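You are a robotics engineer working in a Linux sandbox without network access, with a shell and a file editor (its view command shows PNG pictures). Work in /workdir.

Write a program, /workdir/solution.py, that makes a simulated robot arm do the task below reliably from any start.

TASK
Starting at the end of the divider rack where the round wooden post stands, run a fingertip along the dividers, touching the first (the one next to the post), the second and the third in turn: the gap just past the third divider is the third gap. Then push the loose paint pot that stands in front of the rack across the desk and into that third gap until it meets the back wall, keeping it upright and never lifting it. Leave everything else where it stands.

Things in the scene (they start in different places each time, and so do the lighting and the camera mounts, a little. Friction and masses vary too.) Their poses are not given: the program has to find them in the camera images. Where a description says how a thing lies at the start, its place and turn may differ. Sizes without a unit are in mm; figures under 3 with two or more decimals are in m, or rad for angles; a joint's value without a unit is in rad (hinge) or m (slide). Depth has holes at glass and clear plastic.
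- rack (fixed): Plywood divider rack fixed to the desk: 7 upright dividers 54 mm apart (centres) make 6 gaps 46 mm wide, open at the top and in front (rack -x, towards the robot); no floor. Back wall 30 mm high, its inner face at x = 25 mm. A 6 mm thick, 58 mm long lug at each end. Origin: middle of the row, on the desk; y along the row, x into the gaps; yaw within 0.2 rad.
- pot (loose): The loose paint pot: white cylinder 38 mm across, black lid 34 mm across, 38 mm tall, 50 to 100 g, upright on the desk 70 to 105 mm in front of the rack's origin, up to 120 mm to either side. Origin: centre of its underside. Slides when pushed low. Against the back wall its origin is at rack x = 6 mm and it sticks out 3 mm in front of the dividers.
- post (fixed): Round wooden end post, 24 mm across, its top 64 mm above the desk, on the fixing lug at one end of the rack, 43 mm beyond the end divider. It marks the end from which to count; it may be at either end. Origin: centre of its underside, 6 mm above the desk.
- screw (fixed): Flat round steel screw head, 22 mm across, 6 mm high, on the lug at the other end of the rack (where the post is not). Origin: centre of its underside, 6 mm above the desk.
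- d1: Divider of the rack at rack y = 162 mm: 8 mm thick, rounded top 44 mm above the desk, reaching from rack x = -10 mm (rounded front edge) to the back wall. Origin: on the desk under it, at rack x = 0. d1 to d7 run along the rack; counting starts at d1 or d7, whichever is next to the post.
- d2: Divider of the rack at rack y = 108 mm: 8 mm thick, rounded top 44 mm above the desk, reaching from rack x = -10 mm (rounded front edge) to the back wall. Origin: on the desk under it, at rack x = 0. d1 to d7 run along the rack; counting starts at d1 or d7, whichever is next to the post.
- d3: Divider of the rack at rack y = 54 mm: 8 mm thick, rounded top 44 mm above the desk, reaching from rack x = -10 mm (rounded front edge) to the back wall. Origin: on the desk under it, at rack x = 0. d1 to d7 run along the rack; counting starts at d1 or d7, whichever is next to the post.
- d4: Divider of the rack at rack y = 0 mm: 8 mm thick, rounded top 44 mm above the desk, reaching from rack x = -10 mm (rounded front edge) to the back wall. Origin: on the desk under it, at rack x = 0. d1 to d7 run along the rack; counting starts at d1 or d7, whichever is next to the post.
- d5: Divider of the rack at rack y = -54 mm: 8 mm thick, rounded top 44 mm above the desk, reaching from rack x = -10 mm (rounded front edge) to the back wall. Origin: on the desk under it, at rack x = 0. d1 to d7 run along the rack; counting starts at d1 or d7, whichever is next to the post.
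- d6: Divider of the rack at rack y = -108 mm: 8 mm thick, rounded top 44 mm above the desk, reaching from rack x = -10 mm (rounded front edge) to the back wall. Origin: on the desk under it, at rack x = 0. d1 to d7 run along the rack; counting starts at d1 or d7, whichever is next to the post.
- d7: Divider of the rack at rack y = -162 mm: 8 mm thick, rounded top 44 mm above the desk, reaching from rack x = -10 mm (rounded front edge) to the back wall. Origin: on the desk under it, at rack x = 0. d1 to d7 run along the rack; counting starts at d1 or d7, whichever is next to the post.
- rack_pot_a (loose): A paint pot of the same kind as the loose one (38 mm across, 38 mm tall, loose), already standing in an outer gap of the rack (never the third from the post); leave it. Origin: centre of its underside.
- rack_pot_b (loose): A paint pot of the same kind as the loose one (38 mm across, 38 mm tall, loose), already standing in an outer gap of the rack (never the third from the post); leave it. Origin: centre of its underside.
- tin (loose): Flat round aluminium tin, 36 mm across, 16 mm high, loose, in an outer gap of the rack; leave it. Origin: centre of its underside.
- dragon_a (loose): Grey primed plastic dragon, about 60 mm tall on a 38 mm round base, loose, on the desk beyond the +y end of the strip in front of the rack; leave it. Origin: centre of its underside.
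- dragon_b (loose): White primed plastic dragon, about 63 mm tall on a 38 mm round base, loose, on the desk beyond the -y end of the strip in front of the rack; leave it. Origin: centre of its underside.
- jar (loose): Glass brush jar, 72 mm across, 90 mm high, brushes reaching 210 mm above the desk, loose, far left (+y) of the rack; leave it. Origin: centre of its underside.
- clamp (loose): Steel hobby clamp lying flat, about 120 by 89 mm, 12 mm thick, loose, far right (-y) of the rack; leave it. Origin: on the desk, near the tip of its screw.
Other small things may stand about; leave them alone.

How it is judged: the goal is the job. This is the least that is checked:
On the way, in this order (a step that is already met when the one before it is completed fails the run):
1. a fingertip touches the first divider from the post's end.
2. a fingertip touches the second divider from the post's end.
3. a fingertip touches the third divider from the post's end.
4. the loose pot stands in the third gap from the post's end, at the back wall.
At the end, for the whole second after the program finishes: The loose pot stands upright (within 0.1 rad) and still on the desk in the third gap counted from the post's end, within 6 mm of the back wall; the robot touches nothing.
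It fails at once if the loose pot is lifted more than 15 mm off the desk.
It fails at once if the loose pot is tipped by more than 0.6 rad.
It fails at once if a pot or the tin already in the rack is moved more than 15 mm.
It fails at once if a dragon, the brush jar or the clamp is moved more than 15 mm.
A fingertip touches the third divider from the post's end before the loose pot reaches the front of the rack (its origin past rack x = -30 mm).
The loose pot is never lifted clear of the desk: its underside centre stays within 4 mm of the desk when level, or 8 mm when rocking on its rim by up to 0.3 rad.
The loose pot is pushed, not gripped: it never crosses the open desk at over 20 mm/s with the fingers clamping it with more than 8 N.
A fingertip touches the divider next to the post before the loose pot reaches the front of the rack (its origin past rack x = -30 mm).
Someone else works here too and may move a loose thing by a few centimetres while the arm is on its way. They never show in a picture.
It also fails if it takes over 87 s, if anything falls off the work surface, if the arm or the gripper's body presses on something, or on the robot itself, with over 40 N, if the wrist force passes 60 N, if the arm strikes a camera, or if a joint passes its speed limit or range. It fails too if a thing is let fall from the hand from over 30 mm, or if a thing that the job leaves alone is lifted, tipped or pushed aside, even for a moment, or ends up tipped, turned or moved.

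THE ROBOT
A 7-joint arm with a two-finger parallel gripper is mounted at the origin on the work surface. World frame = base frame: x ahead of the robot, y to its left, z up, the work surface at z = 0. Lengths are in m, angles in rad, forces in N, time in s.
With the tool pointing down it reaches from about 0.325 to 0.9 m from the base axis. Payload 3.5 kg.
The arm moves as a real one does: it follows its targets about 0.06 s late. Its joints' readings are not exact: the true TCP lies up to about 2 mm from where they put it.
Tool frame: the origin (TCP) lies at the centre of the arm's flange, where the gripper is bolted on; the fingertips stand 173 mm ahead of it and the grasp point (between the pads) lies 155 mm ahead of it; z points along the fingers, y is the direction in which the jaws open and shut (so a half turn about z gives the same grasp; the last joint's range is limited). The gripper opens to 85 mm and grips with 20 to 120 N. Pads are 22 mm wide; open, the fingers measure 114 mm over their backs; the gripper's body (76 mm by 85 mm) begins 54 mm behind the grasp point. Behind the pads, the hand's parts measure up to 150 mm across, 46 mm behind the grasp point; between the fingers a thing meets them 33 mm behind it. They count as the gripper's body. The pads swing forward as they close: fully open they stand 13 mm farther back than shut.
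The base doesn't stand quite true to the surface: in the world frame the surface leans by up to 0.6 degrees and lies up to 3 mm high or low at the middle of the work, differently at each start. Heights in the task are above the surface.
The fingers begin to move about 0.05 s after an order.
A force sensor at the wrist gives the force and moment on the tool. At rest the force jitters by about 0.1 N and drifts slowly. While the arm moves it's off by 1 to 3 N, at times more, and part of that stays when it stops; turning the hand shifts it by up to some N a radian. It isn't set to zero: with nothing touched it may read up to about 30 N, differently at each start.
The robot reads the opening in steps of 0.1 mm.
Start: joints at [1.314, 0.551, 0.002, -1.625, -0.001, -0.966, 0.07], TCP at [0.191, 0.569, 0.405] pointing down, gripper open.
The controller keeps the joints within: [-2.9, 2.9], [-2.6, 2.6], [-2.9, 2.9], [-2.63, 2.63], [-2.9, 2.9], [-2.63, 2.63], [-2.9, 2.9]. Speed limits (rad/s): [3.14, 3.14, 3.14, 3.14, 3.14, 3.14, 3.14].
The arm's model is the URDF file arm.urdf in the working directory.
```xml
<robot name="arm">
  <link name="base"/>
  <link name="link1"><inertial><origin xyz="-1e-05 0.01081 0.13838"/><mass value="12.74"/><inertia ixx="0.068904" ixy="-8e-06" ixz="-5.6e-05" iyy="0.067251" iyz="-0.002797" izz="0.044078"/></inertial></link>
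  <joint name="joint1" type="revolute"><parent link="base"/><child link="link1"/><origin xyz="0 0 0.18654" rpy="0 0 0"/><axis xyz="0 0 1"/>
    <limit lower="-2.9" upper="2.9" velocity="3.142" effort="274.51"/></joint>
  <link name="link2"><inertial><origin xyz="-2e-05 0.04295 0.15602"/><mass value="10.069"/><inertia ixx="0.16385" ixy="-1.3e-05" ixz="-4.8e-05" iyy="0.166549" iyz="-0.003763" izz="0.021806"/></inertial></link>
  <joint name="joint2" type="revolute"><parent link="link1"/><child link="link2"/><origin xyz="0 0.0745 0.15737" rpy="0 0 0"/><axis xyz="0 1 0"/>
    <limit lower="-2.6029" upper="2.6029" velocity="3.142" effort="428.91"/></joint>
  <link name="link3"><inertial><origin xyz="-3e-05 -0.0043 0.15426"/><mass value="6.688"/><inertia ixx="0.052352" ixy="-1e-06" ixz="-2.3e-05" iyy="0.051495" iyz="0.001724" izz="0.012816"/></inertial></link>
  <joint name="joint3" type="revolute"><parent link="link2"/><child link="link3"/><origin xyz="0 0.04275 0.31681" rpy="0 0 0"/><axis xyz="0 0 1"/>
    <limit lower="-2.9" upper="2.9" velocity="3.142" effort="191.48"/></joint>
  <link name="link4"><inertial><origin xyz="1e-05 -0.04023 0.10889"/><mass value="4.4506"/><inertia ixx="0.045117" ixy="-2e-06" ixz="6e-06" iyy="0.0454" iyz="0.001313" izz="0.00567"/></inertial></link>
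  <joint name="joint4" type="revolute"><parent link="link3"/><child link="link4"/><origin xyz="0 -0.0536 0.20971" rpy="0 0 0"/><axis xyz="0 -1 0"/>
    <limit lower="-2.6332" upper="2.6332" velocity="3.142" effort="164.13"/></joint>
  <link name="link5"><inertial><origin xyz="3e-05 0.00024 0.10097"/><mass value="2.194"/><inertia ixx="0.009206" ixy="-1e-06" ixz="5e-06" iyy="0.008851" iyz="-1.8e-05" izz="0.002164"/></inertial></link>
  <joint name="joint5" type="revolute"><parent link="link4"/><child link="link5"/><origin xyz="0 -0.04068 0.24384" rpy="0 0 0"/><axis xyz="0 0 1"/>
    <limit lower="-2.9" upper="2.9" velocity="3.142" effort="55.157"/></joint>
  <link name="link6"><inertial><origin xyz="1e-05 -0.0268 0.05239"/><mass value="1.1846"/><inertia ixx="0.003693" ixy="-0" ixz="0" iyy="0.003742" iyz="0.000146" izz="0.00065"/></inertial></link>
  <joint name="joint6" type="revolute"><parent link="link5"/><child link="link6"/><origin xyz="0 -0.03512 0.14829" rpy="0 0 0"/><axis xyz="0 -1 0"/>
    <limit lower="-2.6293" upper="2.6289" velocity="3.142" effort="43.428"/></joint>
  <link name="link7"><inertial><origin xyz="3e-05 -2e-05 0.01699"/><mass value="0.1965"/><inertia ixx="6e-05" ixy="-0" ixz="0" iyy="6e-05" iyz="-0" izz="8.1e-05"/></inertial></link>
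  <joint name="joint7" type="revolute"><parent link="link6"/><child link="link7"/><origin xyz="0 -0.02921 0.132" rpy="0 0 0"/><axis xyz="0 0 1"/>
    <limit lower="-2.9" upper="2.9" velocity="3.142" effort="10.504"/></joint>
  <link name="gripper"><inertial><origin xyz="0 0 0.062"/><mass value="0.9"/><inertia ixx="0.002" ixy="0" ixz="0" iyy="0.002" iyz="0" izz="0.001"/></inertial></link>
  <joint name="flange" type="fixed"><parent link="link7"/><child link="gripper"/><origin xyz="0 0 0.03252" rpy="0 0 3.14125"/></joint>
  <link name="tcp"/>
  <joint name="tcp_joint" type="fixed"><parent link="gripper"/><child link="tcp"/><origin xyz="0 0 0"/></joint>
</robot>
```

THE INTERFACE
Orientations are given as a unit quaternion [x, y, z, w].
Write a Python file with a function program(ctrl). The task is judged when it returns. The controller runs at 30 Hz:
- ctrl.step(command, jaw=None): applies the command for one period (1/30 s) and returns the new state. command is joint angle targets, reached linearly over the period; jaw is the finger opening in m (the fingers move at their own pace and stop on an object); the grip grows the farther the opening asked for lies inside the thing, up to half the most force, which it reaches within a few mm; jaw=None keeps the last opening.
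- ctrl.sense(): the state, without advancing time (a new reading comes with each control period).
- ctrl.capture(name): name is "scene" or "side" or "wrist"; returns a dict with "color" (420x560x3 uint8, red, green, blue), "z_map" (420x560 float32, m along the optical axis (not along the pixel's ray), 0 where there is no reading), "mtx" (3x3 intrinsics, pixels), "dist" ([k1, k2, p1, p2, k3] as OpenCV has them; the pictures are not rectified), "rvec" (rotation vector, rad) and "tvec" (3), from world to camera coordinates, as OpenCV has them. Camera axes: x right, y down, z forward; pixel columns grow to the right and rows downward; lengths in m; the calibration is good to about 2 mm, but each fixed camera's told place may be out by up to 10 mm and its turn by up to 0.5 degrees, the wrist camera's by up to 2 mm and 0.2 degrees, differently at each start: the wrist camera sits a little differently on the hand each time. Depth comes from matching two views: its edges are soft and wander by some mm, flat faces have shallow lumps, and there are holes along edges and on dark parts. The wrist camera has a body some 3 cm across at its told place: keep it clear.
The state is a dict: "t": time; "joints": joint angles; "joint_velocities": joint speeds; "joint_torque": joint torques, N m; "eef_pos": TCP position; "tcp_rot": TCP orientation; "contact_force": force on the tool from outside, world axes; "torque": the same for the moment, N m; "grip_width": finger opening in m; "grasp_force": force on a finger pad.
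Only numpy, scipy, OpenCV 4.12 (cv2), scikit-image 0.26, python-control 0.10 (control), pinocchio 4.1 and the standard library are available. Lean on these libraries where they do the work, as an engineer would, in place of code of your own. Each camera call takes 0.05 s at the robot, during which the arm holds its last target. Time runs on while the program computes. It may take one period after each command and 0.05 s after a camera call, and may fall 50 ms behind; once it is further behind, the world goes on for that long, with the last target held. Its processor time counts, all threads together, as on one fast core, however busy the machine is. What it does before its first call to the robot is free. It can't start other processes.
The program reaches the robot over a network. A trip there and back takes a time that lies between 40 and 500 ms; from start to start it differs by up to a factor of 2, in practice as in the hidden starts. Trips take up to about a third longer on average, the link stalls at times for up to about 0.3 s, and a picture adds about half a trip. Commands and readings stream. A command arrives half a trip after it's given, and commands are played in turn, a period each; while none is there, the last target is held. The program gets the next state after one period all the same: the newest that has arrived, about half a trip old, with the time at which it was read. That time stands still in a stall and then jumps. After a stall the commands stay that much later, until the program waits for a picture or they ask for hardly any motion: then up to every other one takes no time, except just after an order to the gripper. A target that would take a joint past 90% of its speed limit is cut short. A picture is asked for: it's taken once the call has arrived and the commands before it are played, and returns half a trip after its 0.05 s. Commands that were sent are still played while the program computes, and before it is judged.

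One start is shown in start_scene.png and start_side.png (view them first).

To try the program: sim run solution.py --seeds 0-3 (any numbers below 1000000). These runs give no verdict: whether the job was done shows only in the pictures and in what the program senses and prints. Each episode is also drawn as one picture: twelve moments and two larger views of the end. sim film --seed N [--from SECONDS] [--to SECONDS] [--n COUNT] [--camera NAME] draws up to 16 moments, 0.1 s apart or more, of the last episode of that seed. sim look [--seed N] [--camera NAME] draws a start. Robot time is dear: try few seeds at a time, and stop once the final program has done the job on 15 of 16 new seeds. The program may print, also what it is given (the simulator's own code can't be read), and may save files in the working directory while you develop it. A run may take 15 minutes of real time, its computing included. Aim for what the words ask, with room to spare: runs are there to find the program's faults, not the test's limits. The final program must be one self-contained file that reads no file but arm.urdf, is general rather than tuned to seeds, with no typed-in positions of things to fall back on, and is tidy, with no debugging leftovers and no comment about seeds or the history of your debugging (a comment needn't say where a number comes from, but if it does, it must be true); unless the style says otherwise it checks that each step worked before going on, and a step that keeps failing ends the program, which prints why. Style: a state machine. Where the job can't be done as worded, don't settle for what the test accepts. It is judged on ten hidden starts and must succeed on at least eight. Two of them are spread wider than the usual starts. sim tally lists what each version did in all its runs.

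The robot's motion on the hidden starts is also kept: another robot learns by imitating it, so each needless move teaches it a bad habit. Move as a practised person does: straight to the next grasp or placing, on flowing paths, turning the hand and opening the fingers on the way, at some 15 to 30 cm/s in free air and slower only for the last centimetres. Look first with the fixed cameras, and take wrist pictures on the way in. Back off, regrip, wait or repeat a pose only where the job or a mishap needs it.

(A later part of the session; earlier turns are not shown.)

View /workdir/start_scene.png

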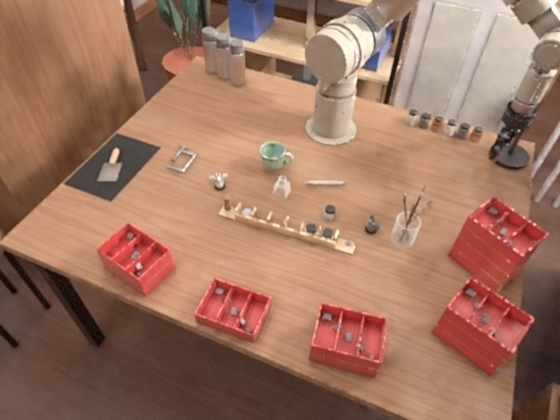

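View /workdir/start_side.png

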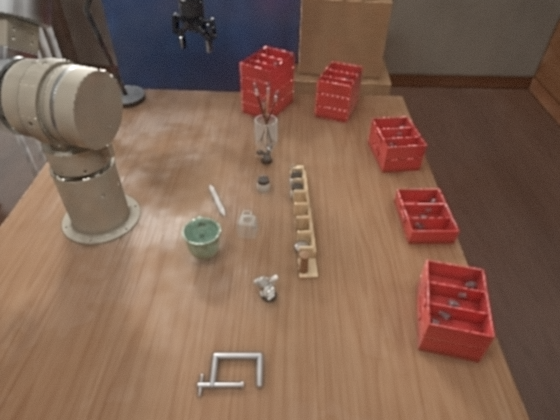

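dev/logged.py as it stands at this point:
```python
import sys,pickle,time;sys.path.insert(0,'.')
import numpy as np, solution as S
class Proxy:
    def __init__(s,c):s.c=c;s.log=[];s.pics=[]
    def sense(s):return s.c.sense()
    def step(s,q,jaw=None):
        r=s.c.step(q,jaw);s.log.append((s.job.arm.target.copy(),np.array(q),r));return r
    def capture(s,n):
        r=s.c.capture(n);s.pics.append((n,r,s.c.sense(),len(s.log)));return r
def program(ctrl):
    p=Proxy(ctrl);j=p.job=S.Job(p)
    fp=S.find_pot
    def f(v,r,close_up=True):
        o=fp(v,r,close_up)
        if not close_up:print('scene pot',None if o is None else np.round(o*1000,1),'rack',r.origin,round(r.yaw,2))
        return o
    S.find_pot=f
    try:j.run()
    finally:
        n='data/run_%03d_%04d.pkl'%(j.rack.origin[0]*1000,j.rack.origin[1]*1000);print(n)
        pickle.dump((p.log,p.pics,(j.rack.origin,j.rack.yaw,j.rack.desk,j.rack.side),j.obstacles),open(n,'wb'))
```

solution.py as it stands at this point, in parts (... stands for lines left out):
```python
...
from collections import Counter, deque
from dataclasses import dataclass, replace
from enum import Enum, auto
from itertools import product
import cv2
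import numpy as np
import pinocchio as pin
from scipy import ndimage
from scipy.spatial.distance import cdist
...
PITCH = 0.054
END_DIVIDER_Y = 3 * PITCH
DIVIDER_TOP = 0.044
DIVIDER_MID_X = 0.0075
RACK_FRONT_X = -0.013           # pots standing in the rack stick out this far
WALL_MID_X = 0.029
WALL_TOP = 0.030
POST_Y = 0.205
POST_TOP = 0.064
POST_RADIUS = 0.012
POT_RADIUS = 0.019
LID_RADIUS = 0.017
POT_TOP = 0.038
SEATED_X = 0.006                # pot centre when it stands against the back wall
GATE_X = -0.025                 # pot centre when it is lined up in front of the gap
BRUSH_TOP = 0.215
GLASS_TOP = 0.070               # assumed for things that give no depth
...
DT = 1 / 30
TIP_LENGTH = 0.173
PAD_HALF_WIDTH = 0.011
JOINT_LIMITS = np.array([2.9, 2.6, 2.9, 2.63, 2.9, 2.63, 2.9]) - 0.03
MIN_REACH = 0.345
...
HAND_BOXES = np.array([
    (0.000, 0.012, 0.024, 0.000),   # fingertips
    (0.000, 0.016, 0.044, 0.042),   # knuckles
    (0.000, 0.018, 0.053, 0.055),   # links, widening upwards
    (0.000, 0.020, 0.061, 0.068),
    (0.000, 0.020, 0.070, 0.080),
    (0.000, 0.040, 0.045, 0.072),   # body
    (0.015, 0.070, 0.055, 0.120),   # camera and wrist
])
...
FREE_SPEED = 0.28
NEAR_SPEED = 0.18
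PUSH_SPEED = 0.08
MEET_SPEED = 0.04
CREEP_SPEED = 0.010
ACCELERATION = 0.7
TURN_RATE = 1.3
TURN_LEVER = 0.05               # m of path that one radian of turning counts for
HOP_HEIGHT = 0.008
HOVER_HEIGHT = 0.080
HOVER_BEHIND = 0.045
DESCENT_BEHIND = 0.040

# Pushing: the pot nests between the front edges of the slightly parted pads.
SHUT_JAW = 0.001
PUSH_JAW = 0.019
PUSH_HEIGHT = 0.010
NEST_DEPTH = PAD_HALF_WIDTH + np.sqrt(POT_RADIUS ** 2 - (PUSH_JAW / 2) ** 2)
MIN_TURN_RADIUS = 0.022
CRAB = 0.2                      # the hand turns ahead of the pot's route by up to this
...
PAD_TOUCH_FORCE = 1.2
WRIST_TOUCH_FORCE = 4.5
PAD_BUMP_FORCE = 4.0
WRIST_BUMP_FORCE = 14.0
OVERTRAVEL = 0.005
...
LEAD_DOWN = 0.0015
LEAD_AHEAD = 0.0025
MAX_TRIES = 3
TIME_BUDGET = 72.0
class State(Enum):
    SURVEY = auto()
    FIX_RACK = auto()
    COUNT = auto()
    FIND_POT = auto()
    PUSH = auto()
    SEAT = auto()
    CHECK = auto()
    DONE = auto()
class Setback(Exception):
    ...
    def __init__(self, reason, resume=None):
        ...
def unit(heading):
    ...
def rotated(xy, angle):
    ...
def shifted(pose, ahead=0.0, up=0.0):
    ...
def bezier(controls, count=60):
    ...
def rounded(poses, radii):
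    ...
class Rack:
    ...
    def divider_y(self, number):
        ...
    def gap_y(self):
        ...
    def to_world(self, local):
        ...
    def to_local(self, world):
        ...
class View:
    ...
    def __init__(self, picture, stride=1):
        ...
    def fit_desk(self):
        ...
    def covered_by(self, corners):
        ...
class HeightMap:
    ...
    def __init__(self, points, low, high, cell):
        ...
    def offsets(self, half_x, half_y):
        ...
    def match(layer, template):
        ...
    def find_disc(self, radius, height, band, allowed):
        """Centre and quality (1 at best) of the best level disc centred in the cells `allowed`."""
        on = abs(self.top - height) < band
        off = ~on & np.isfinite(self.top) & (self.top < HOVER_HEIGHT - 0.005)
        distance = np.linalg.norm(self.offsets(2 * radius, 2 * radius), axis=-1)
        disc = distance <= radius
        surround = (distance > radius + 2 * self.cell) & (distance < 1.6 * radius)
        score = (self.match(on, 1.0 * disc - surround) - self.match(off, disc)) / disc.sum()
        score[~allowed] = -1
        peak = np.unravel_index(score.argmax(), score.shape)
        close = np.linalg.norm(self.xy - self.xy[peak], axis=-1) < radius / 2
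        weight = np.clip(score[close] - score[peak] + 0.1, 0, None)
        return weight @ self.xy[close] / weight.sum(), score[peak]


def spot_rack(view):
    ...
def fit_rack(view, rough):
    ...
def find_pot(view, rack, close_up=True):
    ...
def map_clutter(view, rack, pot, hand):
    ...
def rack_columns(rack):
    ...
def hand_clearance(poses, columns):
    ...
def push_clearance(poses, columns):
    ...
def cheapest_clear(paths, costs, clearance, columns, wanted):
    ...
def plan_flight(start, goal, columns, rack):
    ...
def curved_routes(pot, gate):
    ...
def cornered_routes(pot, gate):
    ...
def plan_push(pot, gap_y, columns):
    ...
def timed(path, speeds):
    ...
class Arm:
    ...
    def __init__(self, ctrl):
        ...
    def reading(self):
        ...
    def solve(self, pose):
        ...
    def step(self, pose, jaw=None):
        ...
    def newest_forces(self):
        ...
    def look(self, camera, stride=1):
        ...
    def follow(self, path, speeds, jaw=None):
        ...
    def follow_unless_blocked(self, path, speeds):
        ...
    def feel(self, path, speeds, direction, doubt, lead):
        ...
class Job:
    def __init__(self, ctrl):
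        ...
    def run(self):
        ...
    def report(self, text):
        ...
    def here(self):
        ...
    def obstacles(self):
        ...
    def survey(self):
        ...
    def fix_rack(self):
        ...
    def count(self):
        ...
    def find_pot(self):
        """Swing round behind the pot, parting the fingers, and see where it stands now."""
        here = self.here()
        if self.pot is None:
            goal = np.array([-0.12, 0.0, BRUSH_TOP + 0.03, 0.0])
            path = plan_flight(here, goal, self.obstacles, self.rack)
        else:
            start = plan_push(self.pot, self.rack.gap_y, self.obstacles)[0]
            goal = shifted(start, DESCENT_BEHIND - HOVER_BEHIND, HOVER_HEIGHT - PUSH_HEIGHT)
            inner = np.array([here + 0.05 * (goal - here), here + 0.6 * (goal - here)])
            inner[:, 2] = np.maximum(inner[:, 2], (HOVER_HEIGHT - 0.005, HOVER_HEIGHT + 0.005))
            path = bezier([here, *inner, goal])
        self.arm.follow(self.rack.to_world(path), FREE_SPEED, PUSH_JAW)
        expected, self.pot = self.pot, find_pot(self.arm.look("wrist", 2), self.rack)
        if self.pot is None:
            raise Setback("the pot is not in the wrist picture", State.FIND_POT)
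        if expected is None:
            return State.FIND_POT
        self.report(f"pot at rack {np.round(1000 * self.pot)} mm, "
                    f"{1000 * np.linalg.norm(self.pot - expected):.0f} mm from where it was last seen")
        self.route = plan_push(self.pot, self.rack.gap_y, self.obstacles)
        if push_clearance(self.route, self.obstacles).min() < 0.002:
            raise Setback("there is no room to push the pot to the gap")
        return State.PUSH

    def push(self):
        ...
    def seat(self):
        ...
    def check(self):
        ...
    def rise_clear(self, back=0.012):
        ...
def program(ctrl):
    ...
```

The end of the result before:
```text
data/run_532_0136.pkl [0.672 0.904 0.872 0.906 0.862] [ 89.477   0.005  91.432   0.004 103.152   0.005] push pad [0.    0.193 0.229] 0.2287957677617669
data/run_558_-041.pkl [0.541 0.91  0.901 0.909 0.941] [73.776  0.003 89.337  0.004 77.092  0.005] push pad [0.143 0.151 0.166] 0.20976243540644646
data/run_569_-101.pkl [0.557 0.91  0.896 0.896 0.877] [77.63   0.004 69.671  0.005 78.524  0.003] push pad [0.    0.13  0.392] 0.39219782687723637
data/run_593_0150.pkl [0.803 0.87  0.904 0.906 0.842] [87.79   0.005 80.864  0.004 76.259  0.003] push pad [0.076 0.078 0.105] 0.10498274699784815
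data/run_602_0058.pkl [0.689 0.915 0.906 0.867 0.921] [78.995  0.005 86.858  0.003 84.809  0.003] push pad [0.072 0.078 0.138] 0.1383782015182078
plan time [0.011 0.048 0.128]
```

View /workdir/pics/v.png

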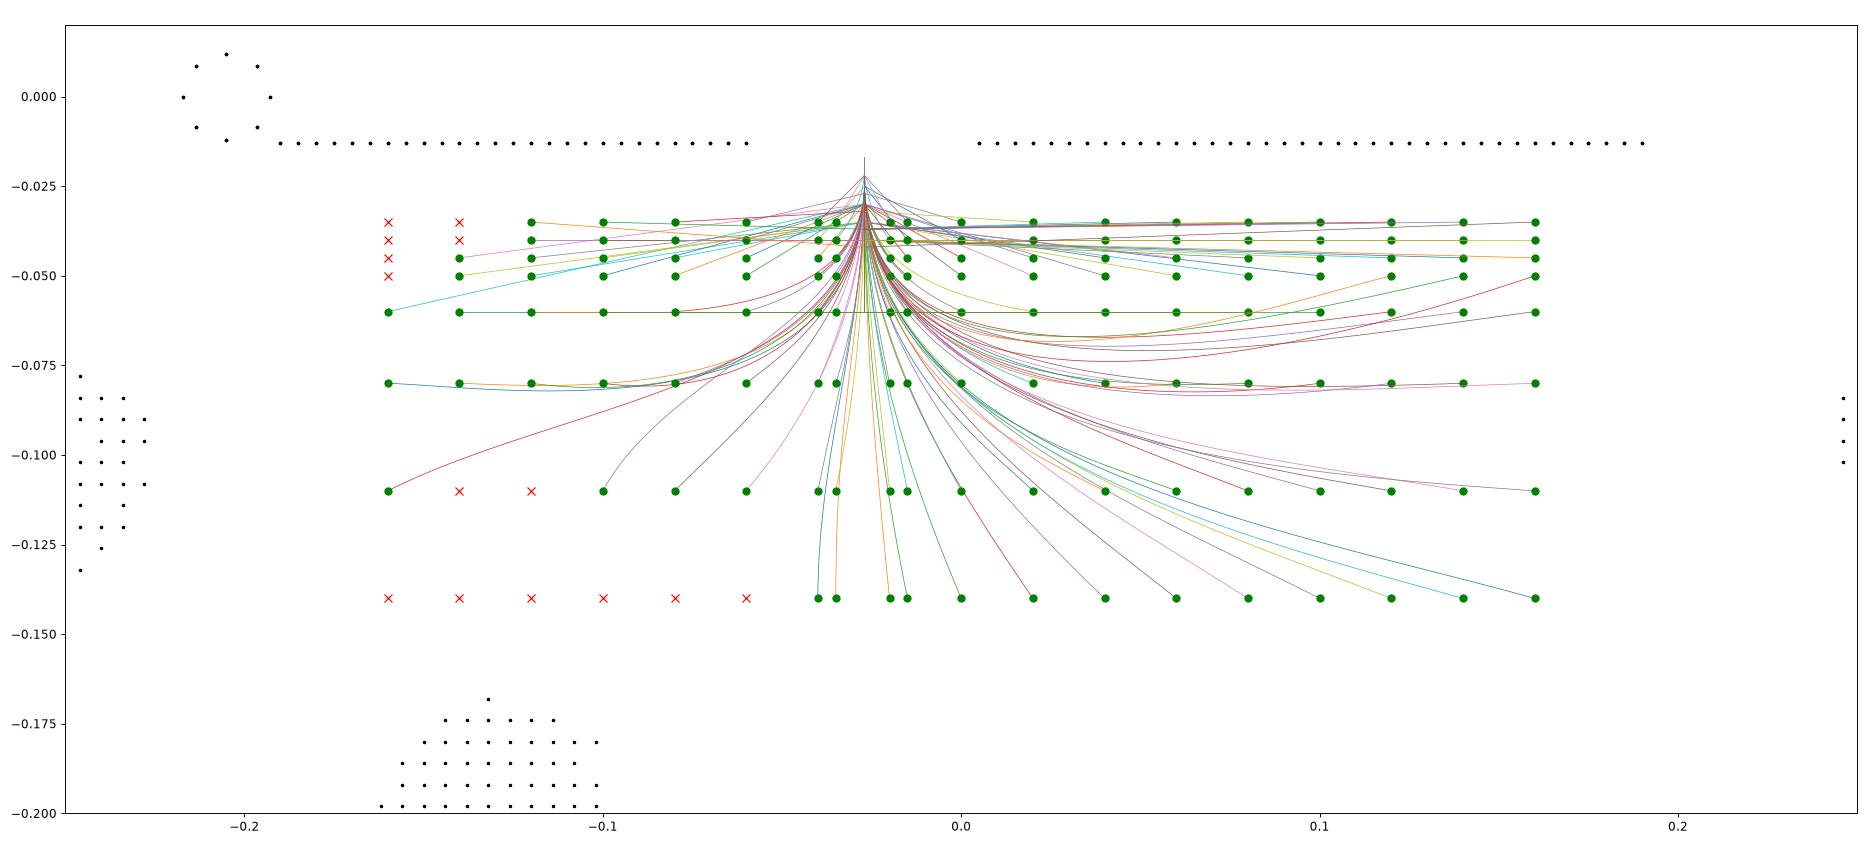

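```bash
cd /workdir; cat > dev/hull.py <<'E'
import sys,pickle;sys.path.insert(0,'.')
import numpy as np, solution as S, cv2
import matplotlib; matplotlib.use('Agg'); import matplotlib.pyplot as plt
log,pics,_=pickle.load(open('data/exp1_90.pkl','rb'))
_,_,rk,ob=pickle.load(open('data/run_532_0136.pkl','rb'));true=S.Rack(*rk)
g=np.stack(np.meshgrid(np.arange(-.22,-.12,.002),np.arange(-.2,-.1,.002),np.arange(0,.09,.002),indexing='ij'),-1);keep=np.ones(g.shape[:3],bool)
for n,c,s,p in pics[:3]:
    r=true if n=='wrist' else S.spot_rack(S.View(c))
    px=cv2.projectPoints(r.to_world(g).reshape(-1,3),*(np.asarray(c[k],float) for k in('rvec','tvec','mtx','dist')))[0].reshape(-1,2).round().astype(int)
    px=np.clip(px,0,[559,419]);keep&=(c['z_map'][px[:,1],px[:,0]]==0).reshape(keep.shape)
from scipy import ndimage
keep=ndimage.binary_opening(keep,np.ones((2,2,2)))
H=(keep*g[...,2]).max(2);plt.figure(figsize=(9,8));plt.pcolormesh(g[:,:,0,0],g[:,:,0,1],H,cmap='turbo');plt.colorbar();plt.scatter(ob[:,0],ob[:,1],c='w',s=6);plt.xlim(-.22,-.12);plt.ylim(-.2,-.1);plt.savefig('pics/v.png')
E
python dev/hull.py
```

View /workdir/pics/v.png

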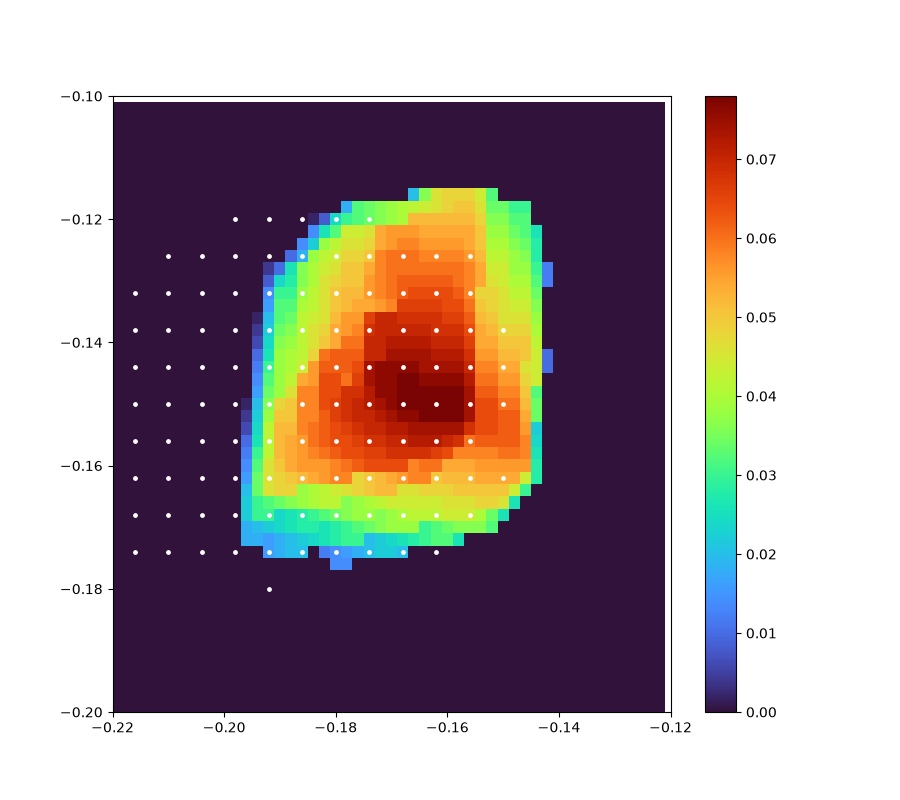

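```bash
cd /workdir; python - <<'E'
s=open('solution.py').read()
def rep(a,b):
    global s
    assert s.count(a)==1,a
    s=s.replace(a,b)
rep("HOVER_HEIGHT = 0.080","HOVER_HEIGHT = 0.090")
rep("(self.top < HOVER_HEIGHT - 0.005)","(self.top < 0.075)   # higher is the hand, which only hides")
rep("(HOVER_HEIGHT - 0.005, HOVER_HEIGHT + 0.005)","(HOVER_HEIGHT - 0.01, HOVER_HEIGHT + 0.005)")
open('solution.py','w').write(s)
E
sed -i 's/j.obstacles/j.clutter/' dev/logged.py
cat > dev/fault1.py <<'E'
# cornered route forced; first estimate of the pot 40 mm out
import sys;sys.path[:0]=['.','dev']
import numpy as np, solution as S, logged
S.curved_routes=lambda p,g:[]
sv=S.Job.survey
def survey(j):
    r=sv(j);j.pot=j.pot+[.012,-.038];return r
S.Job.survey=survey
program=logged.program
E
cat > dev/fault2.py <<'E'
# wrong end first; pot far from where expected; first push misses by 22 mm
import sys;sys.path[:0]=['.','dev']
import numpy as np, solution as S, logged
sv=S.Job.survey
def survey(j):
    r=sv(j);j.pot=j.pot+[0,-.17];j.rack.side*=-1;return r
S.Job.survey=survey
ps=S.Job.push;n=[0]
def push(j):
    if not n[0]:j.route=j.route.copy();j.route[:30,0]-=.026*np.r_[np.ones(15),np.linspace(1,0,15)]
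    n[0]+=1;return ps(j)
S.Job.push=push
program=logged.program
E
sim run dev/logged.py --seeds 6-9; sim run dev/fault1.py --seeds 4;  sim run dev/fault2.py --seeds 3
```

```text
seed 6: ran (16.43 s, 0.29 s of it while the program computed)
  peaks (forces smoothed over 0.04 s; joint_speed as a share of its limit): {'wrist_N': 12.14, 'joint_speed': 0.46}
  printed:
    scene pot [-69.4  75.2] rack [ 0.602 -0.14 ] -0.04
      4.0 s  rack at [ 0.594 -0.141], yaw -0.05, post at its +y end
      5.9 s  touched divider 1, 42.9 mm above the desk
      6.8 s  touched divider 2, 42.9 mm above the desk
      7.6 s  touched divider 3, 42.9 mm above the desk
      9.2 s  pot at rack [-72.  78.] mm, 4 mm from where it was last seen
     12.1 s  pot at the gap's mouth, -1.6 mm off its middle
     13.8 s  felt the back wall
     15.1 s  pot 0.3 mm from the back wall, 0.7 mm off the gap's middle
    Done: the pot stands at the back of the third gap.
    data/run_594_-140.pkl
seed 7: ran (16.37 s, 0.31 s of it while the program computed)
  peaks (forces smoothed over 0.04 s; joint_speed as a share of its limit): {'wrist_N': 17.09, 'joint_speed': 0.47}
  printed:
    scene pot [-90.7   5.8] rack [0.502 0.032] -0.1
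      4.2 s  rack at [0.507 0.029], yaw -0.10, post at its -y end
      6.0 s  touched divider 1, 43.6 mm above the desk
      6.9 s  touched divider 2, 43.5 mm above the desk
      7.8 s  touched divider 3, 43.6 mm above the desk
      9.4 s  pot at rack [-89.   1.] mm, 5 mm from where it was last seen
     12.1 s  pot at the gap's mouth, 0.3 mm off its middle
     13.8 s  felt the back wall
     15.0 s  pot -0.6 mm from the back wall, -1.0 mm off the gap's middle
    Done: the pot stands at the back of the third gap.
    data/run_506_0028.pkl
seed 8: ran (15.56 s, 0.27 s of it while the program computed)
  peaks (forces smoothed over 0.04 s; joint_speed as a share of its limit): {'wrist_N': 10.2, 'joint_speed': 0.48}
  printed:
    scene pot [-104.1   78. ] rack [0.602 0.064] 0.1
      3.5 s  rack at [0.585 0.071], yaw 0.11, post at its +y end
      5.2 s  touched divider 1, 43.9 mm above the desk
      6.1 s  touched divider 2, 43.8 mm above the desk
      7.0 s  touched divider 3, 43.7 mm above the desk
      8.5 s  pot at rack [-99.  74.] mm, 6 mm from where it was last seen
     11.6 s  pot at the gap's mouth, -0.7 mm off its middle
     13.0 s  felt the back wall
     14.2 s  pot 0.4 mm from the back wall, 0.8 mm off the gap's middle
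    Done: the pot stands at the back of the third gap.
    data/run_584_0070.pkl
seed 9: ran (16.21 s, 0.29 s of it while the program computed)
  peaks (forces smoothed over 0.04 s; joint_speed as a share of its limit): {'wrist_N': 11.58, 'joint_speed': 0.48}
  printed:
    scene pot [-78.8 115.8] rack [0.562 0.032] 0.1
      3.3 s  rack at [0.56  0.023], yaw 0.11, post at its +y end
      5.0 s  touched divider 1, 44.0 mm above the desk
      5.9 s  touched divider 2, 43.9 mm above the desk
      6.8 s  touched divider 3, 43.9 mm above the desk
      8.7 s  pot at rack [-78. 116.] mm, 0 mm from where it was last seen
     12.1 s  pot at the gap's mouth, -2.1 mm off its middle
     13.7 s  felt the back wall
     14.8 s  pot 0.0 mm from the back wall, 0.9 mm off the gap's middle
    Done: the pot stands at the back of the third gap.
    data/run_560_0023.pkl
seed 6 drawn, picture: /workdir/pics/film_16_6.png
seed 7 drawn, picture: /workdir/pics/film_16_7.png
seed 8 drawn, picture: /workdir/pics/film_16_8.png
seed 9 drawn, picture: /workdir/pics/film_16_9.png
4 run
seed 4: ran (17.59 s, 0.3 s of it while the program computed)
  peaks (forces smoothed over 0.04 s; joint_speed as a share of its limit): {'wrist_N': 12.81, 'joint_speed': 0.53}
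  printed:
    scene pot [-75.8 123.1] rack [0.598 0.052] -0.16
      4.0 s  rack at [0.603 0.059], yaw -0.16, post at its -y end
      5.4 s  touched divider 1, 46.5 mm above the desk
      6.3 s  touched divider 2, 46.5 mm above the desk
      7.2 s  touched divider 3, 46.4 mm above the desk
      8.9 s  pot at rack [-78. 115.] mm, 33 mm from where it was last seen
     13.5 s  pot at the gap's mouth, -0.7 mm off its middle
     15.1 s  felt the back wall
     16.2 s  pot -0.8 mm from the back wall, 0.2 mm off the gap's middle
    Done: the pot stands at the back of the third gap.
    data/run_602_0058.pkl
seed 4 drawn, picture: /workdir/pics/film_17_4.png
1 run
seed 3: ran (27.89 s, 0.33 s of it while the program computed)
  peaks (forces smoothed over 0.04 s; joint_speed as a share of its limit): {'wrist_N': 11.47, 'joint_speed': 0.53}
  printed:
    scene pot [-86.3  58. ] rack [ 0.566 -0.044] 0.04
    FIX_RACK: no post at this end of the rack; trying again.
      5.2 s  rack at [ 0.559 -0.042], yaw 0.04, post at its -y end
      6.8 s  touched divider 1, 44.0 mm above the desk
      7.8 s  touched divider 2, 44.0 mm above the desk
      8.7 s  touched divider 3, 43.8 mm above the desk
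    FIND_POT: the pot is not in the wrist picture; trying again.
     13.7 s  pot at rack [-86.  56.] mm, 1 mm from where it was last seen
    PUSH: the pot slipped off the fingers; trying again.
     20.9 s  pot at rack [-46.  22.] mm, 2 mm from where it was last seen
     23.8 s  pot at the gap's mouth, -1.3 mm off its middle
     25.4 s  felt the back wall
     26.5 s  pot -0.2 mm from the back wall, 0.6 mm off the gap's middle
    Done: the pot stands at the back of the third gap.
    data/run_558_-041.pkl
seed 3 drawn, picture: /workdir/pics/film_18_3.png
1 run
```

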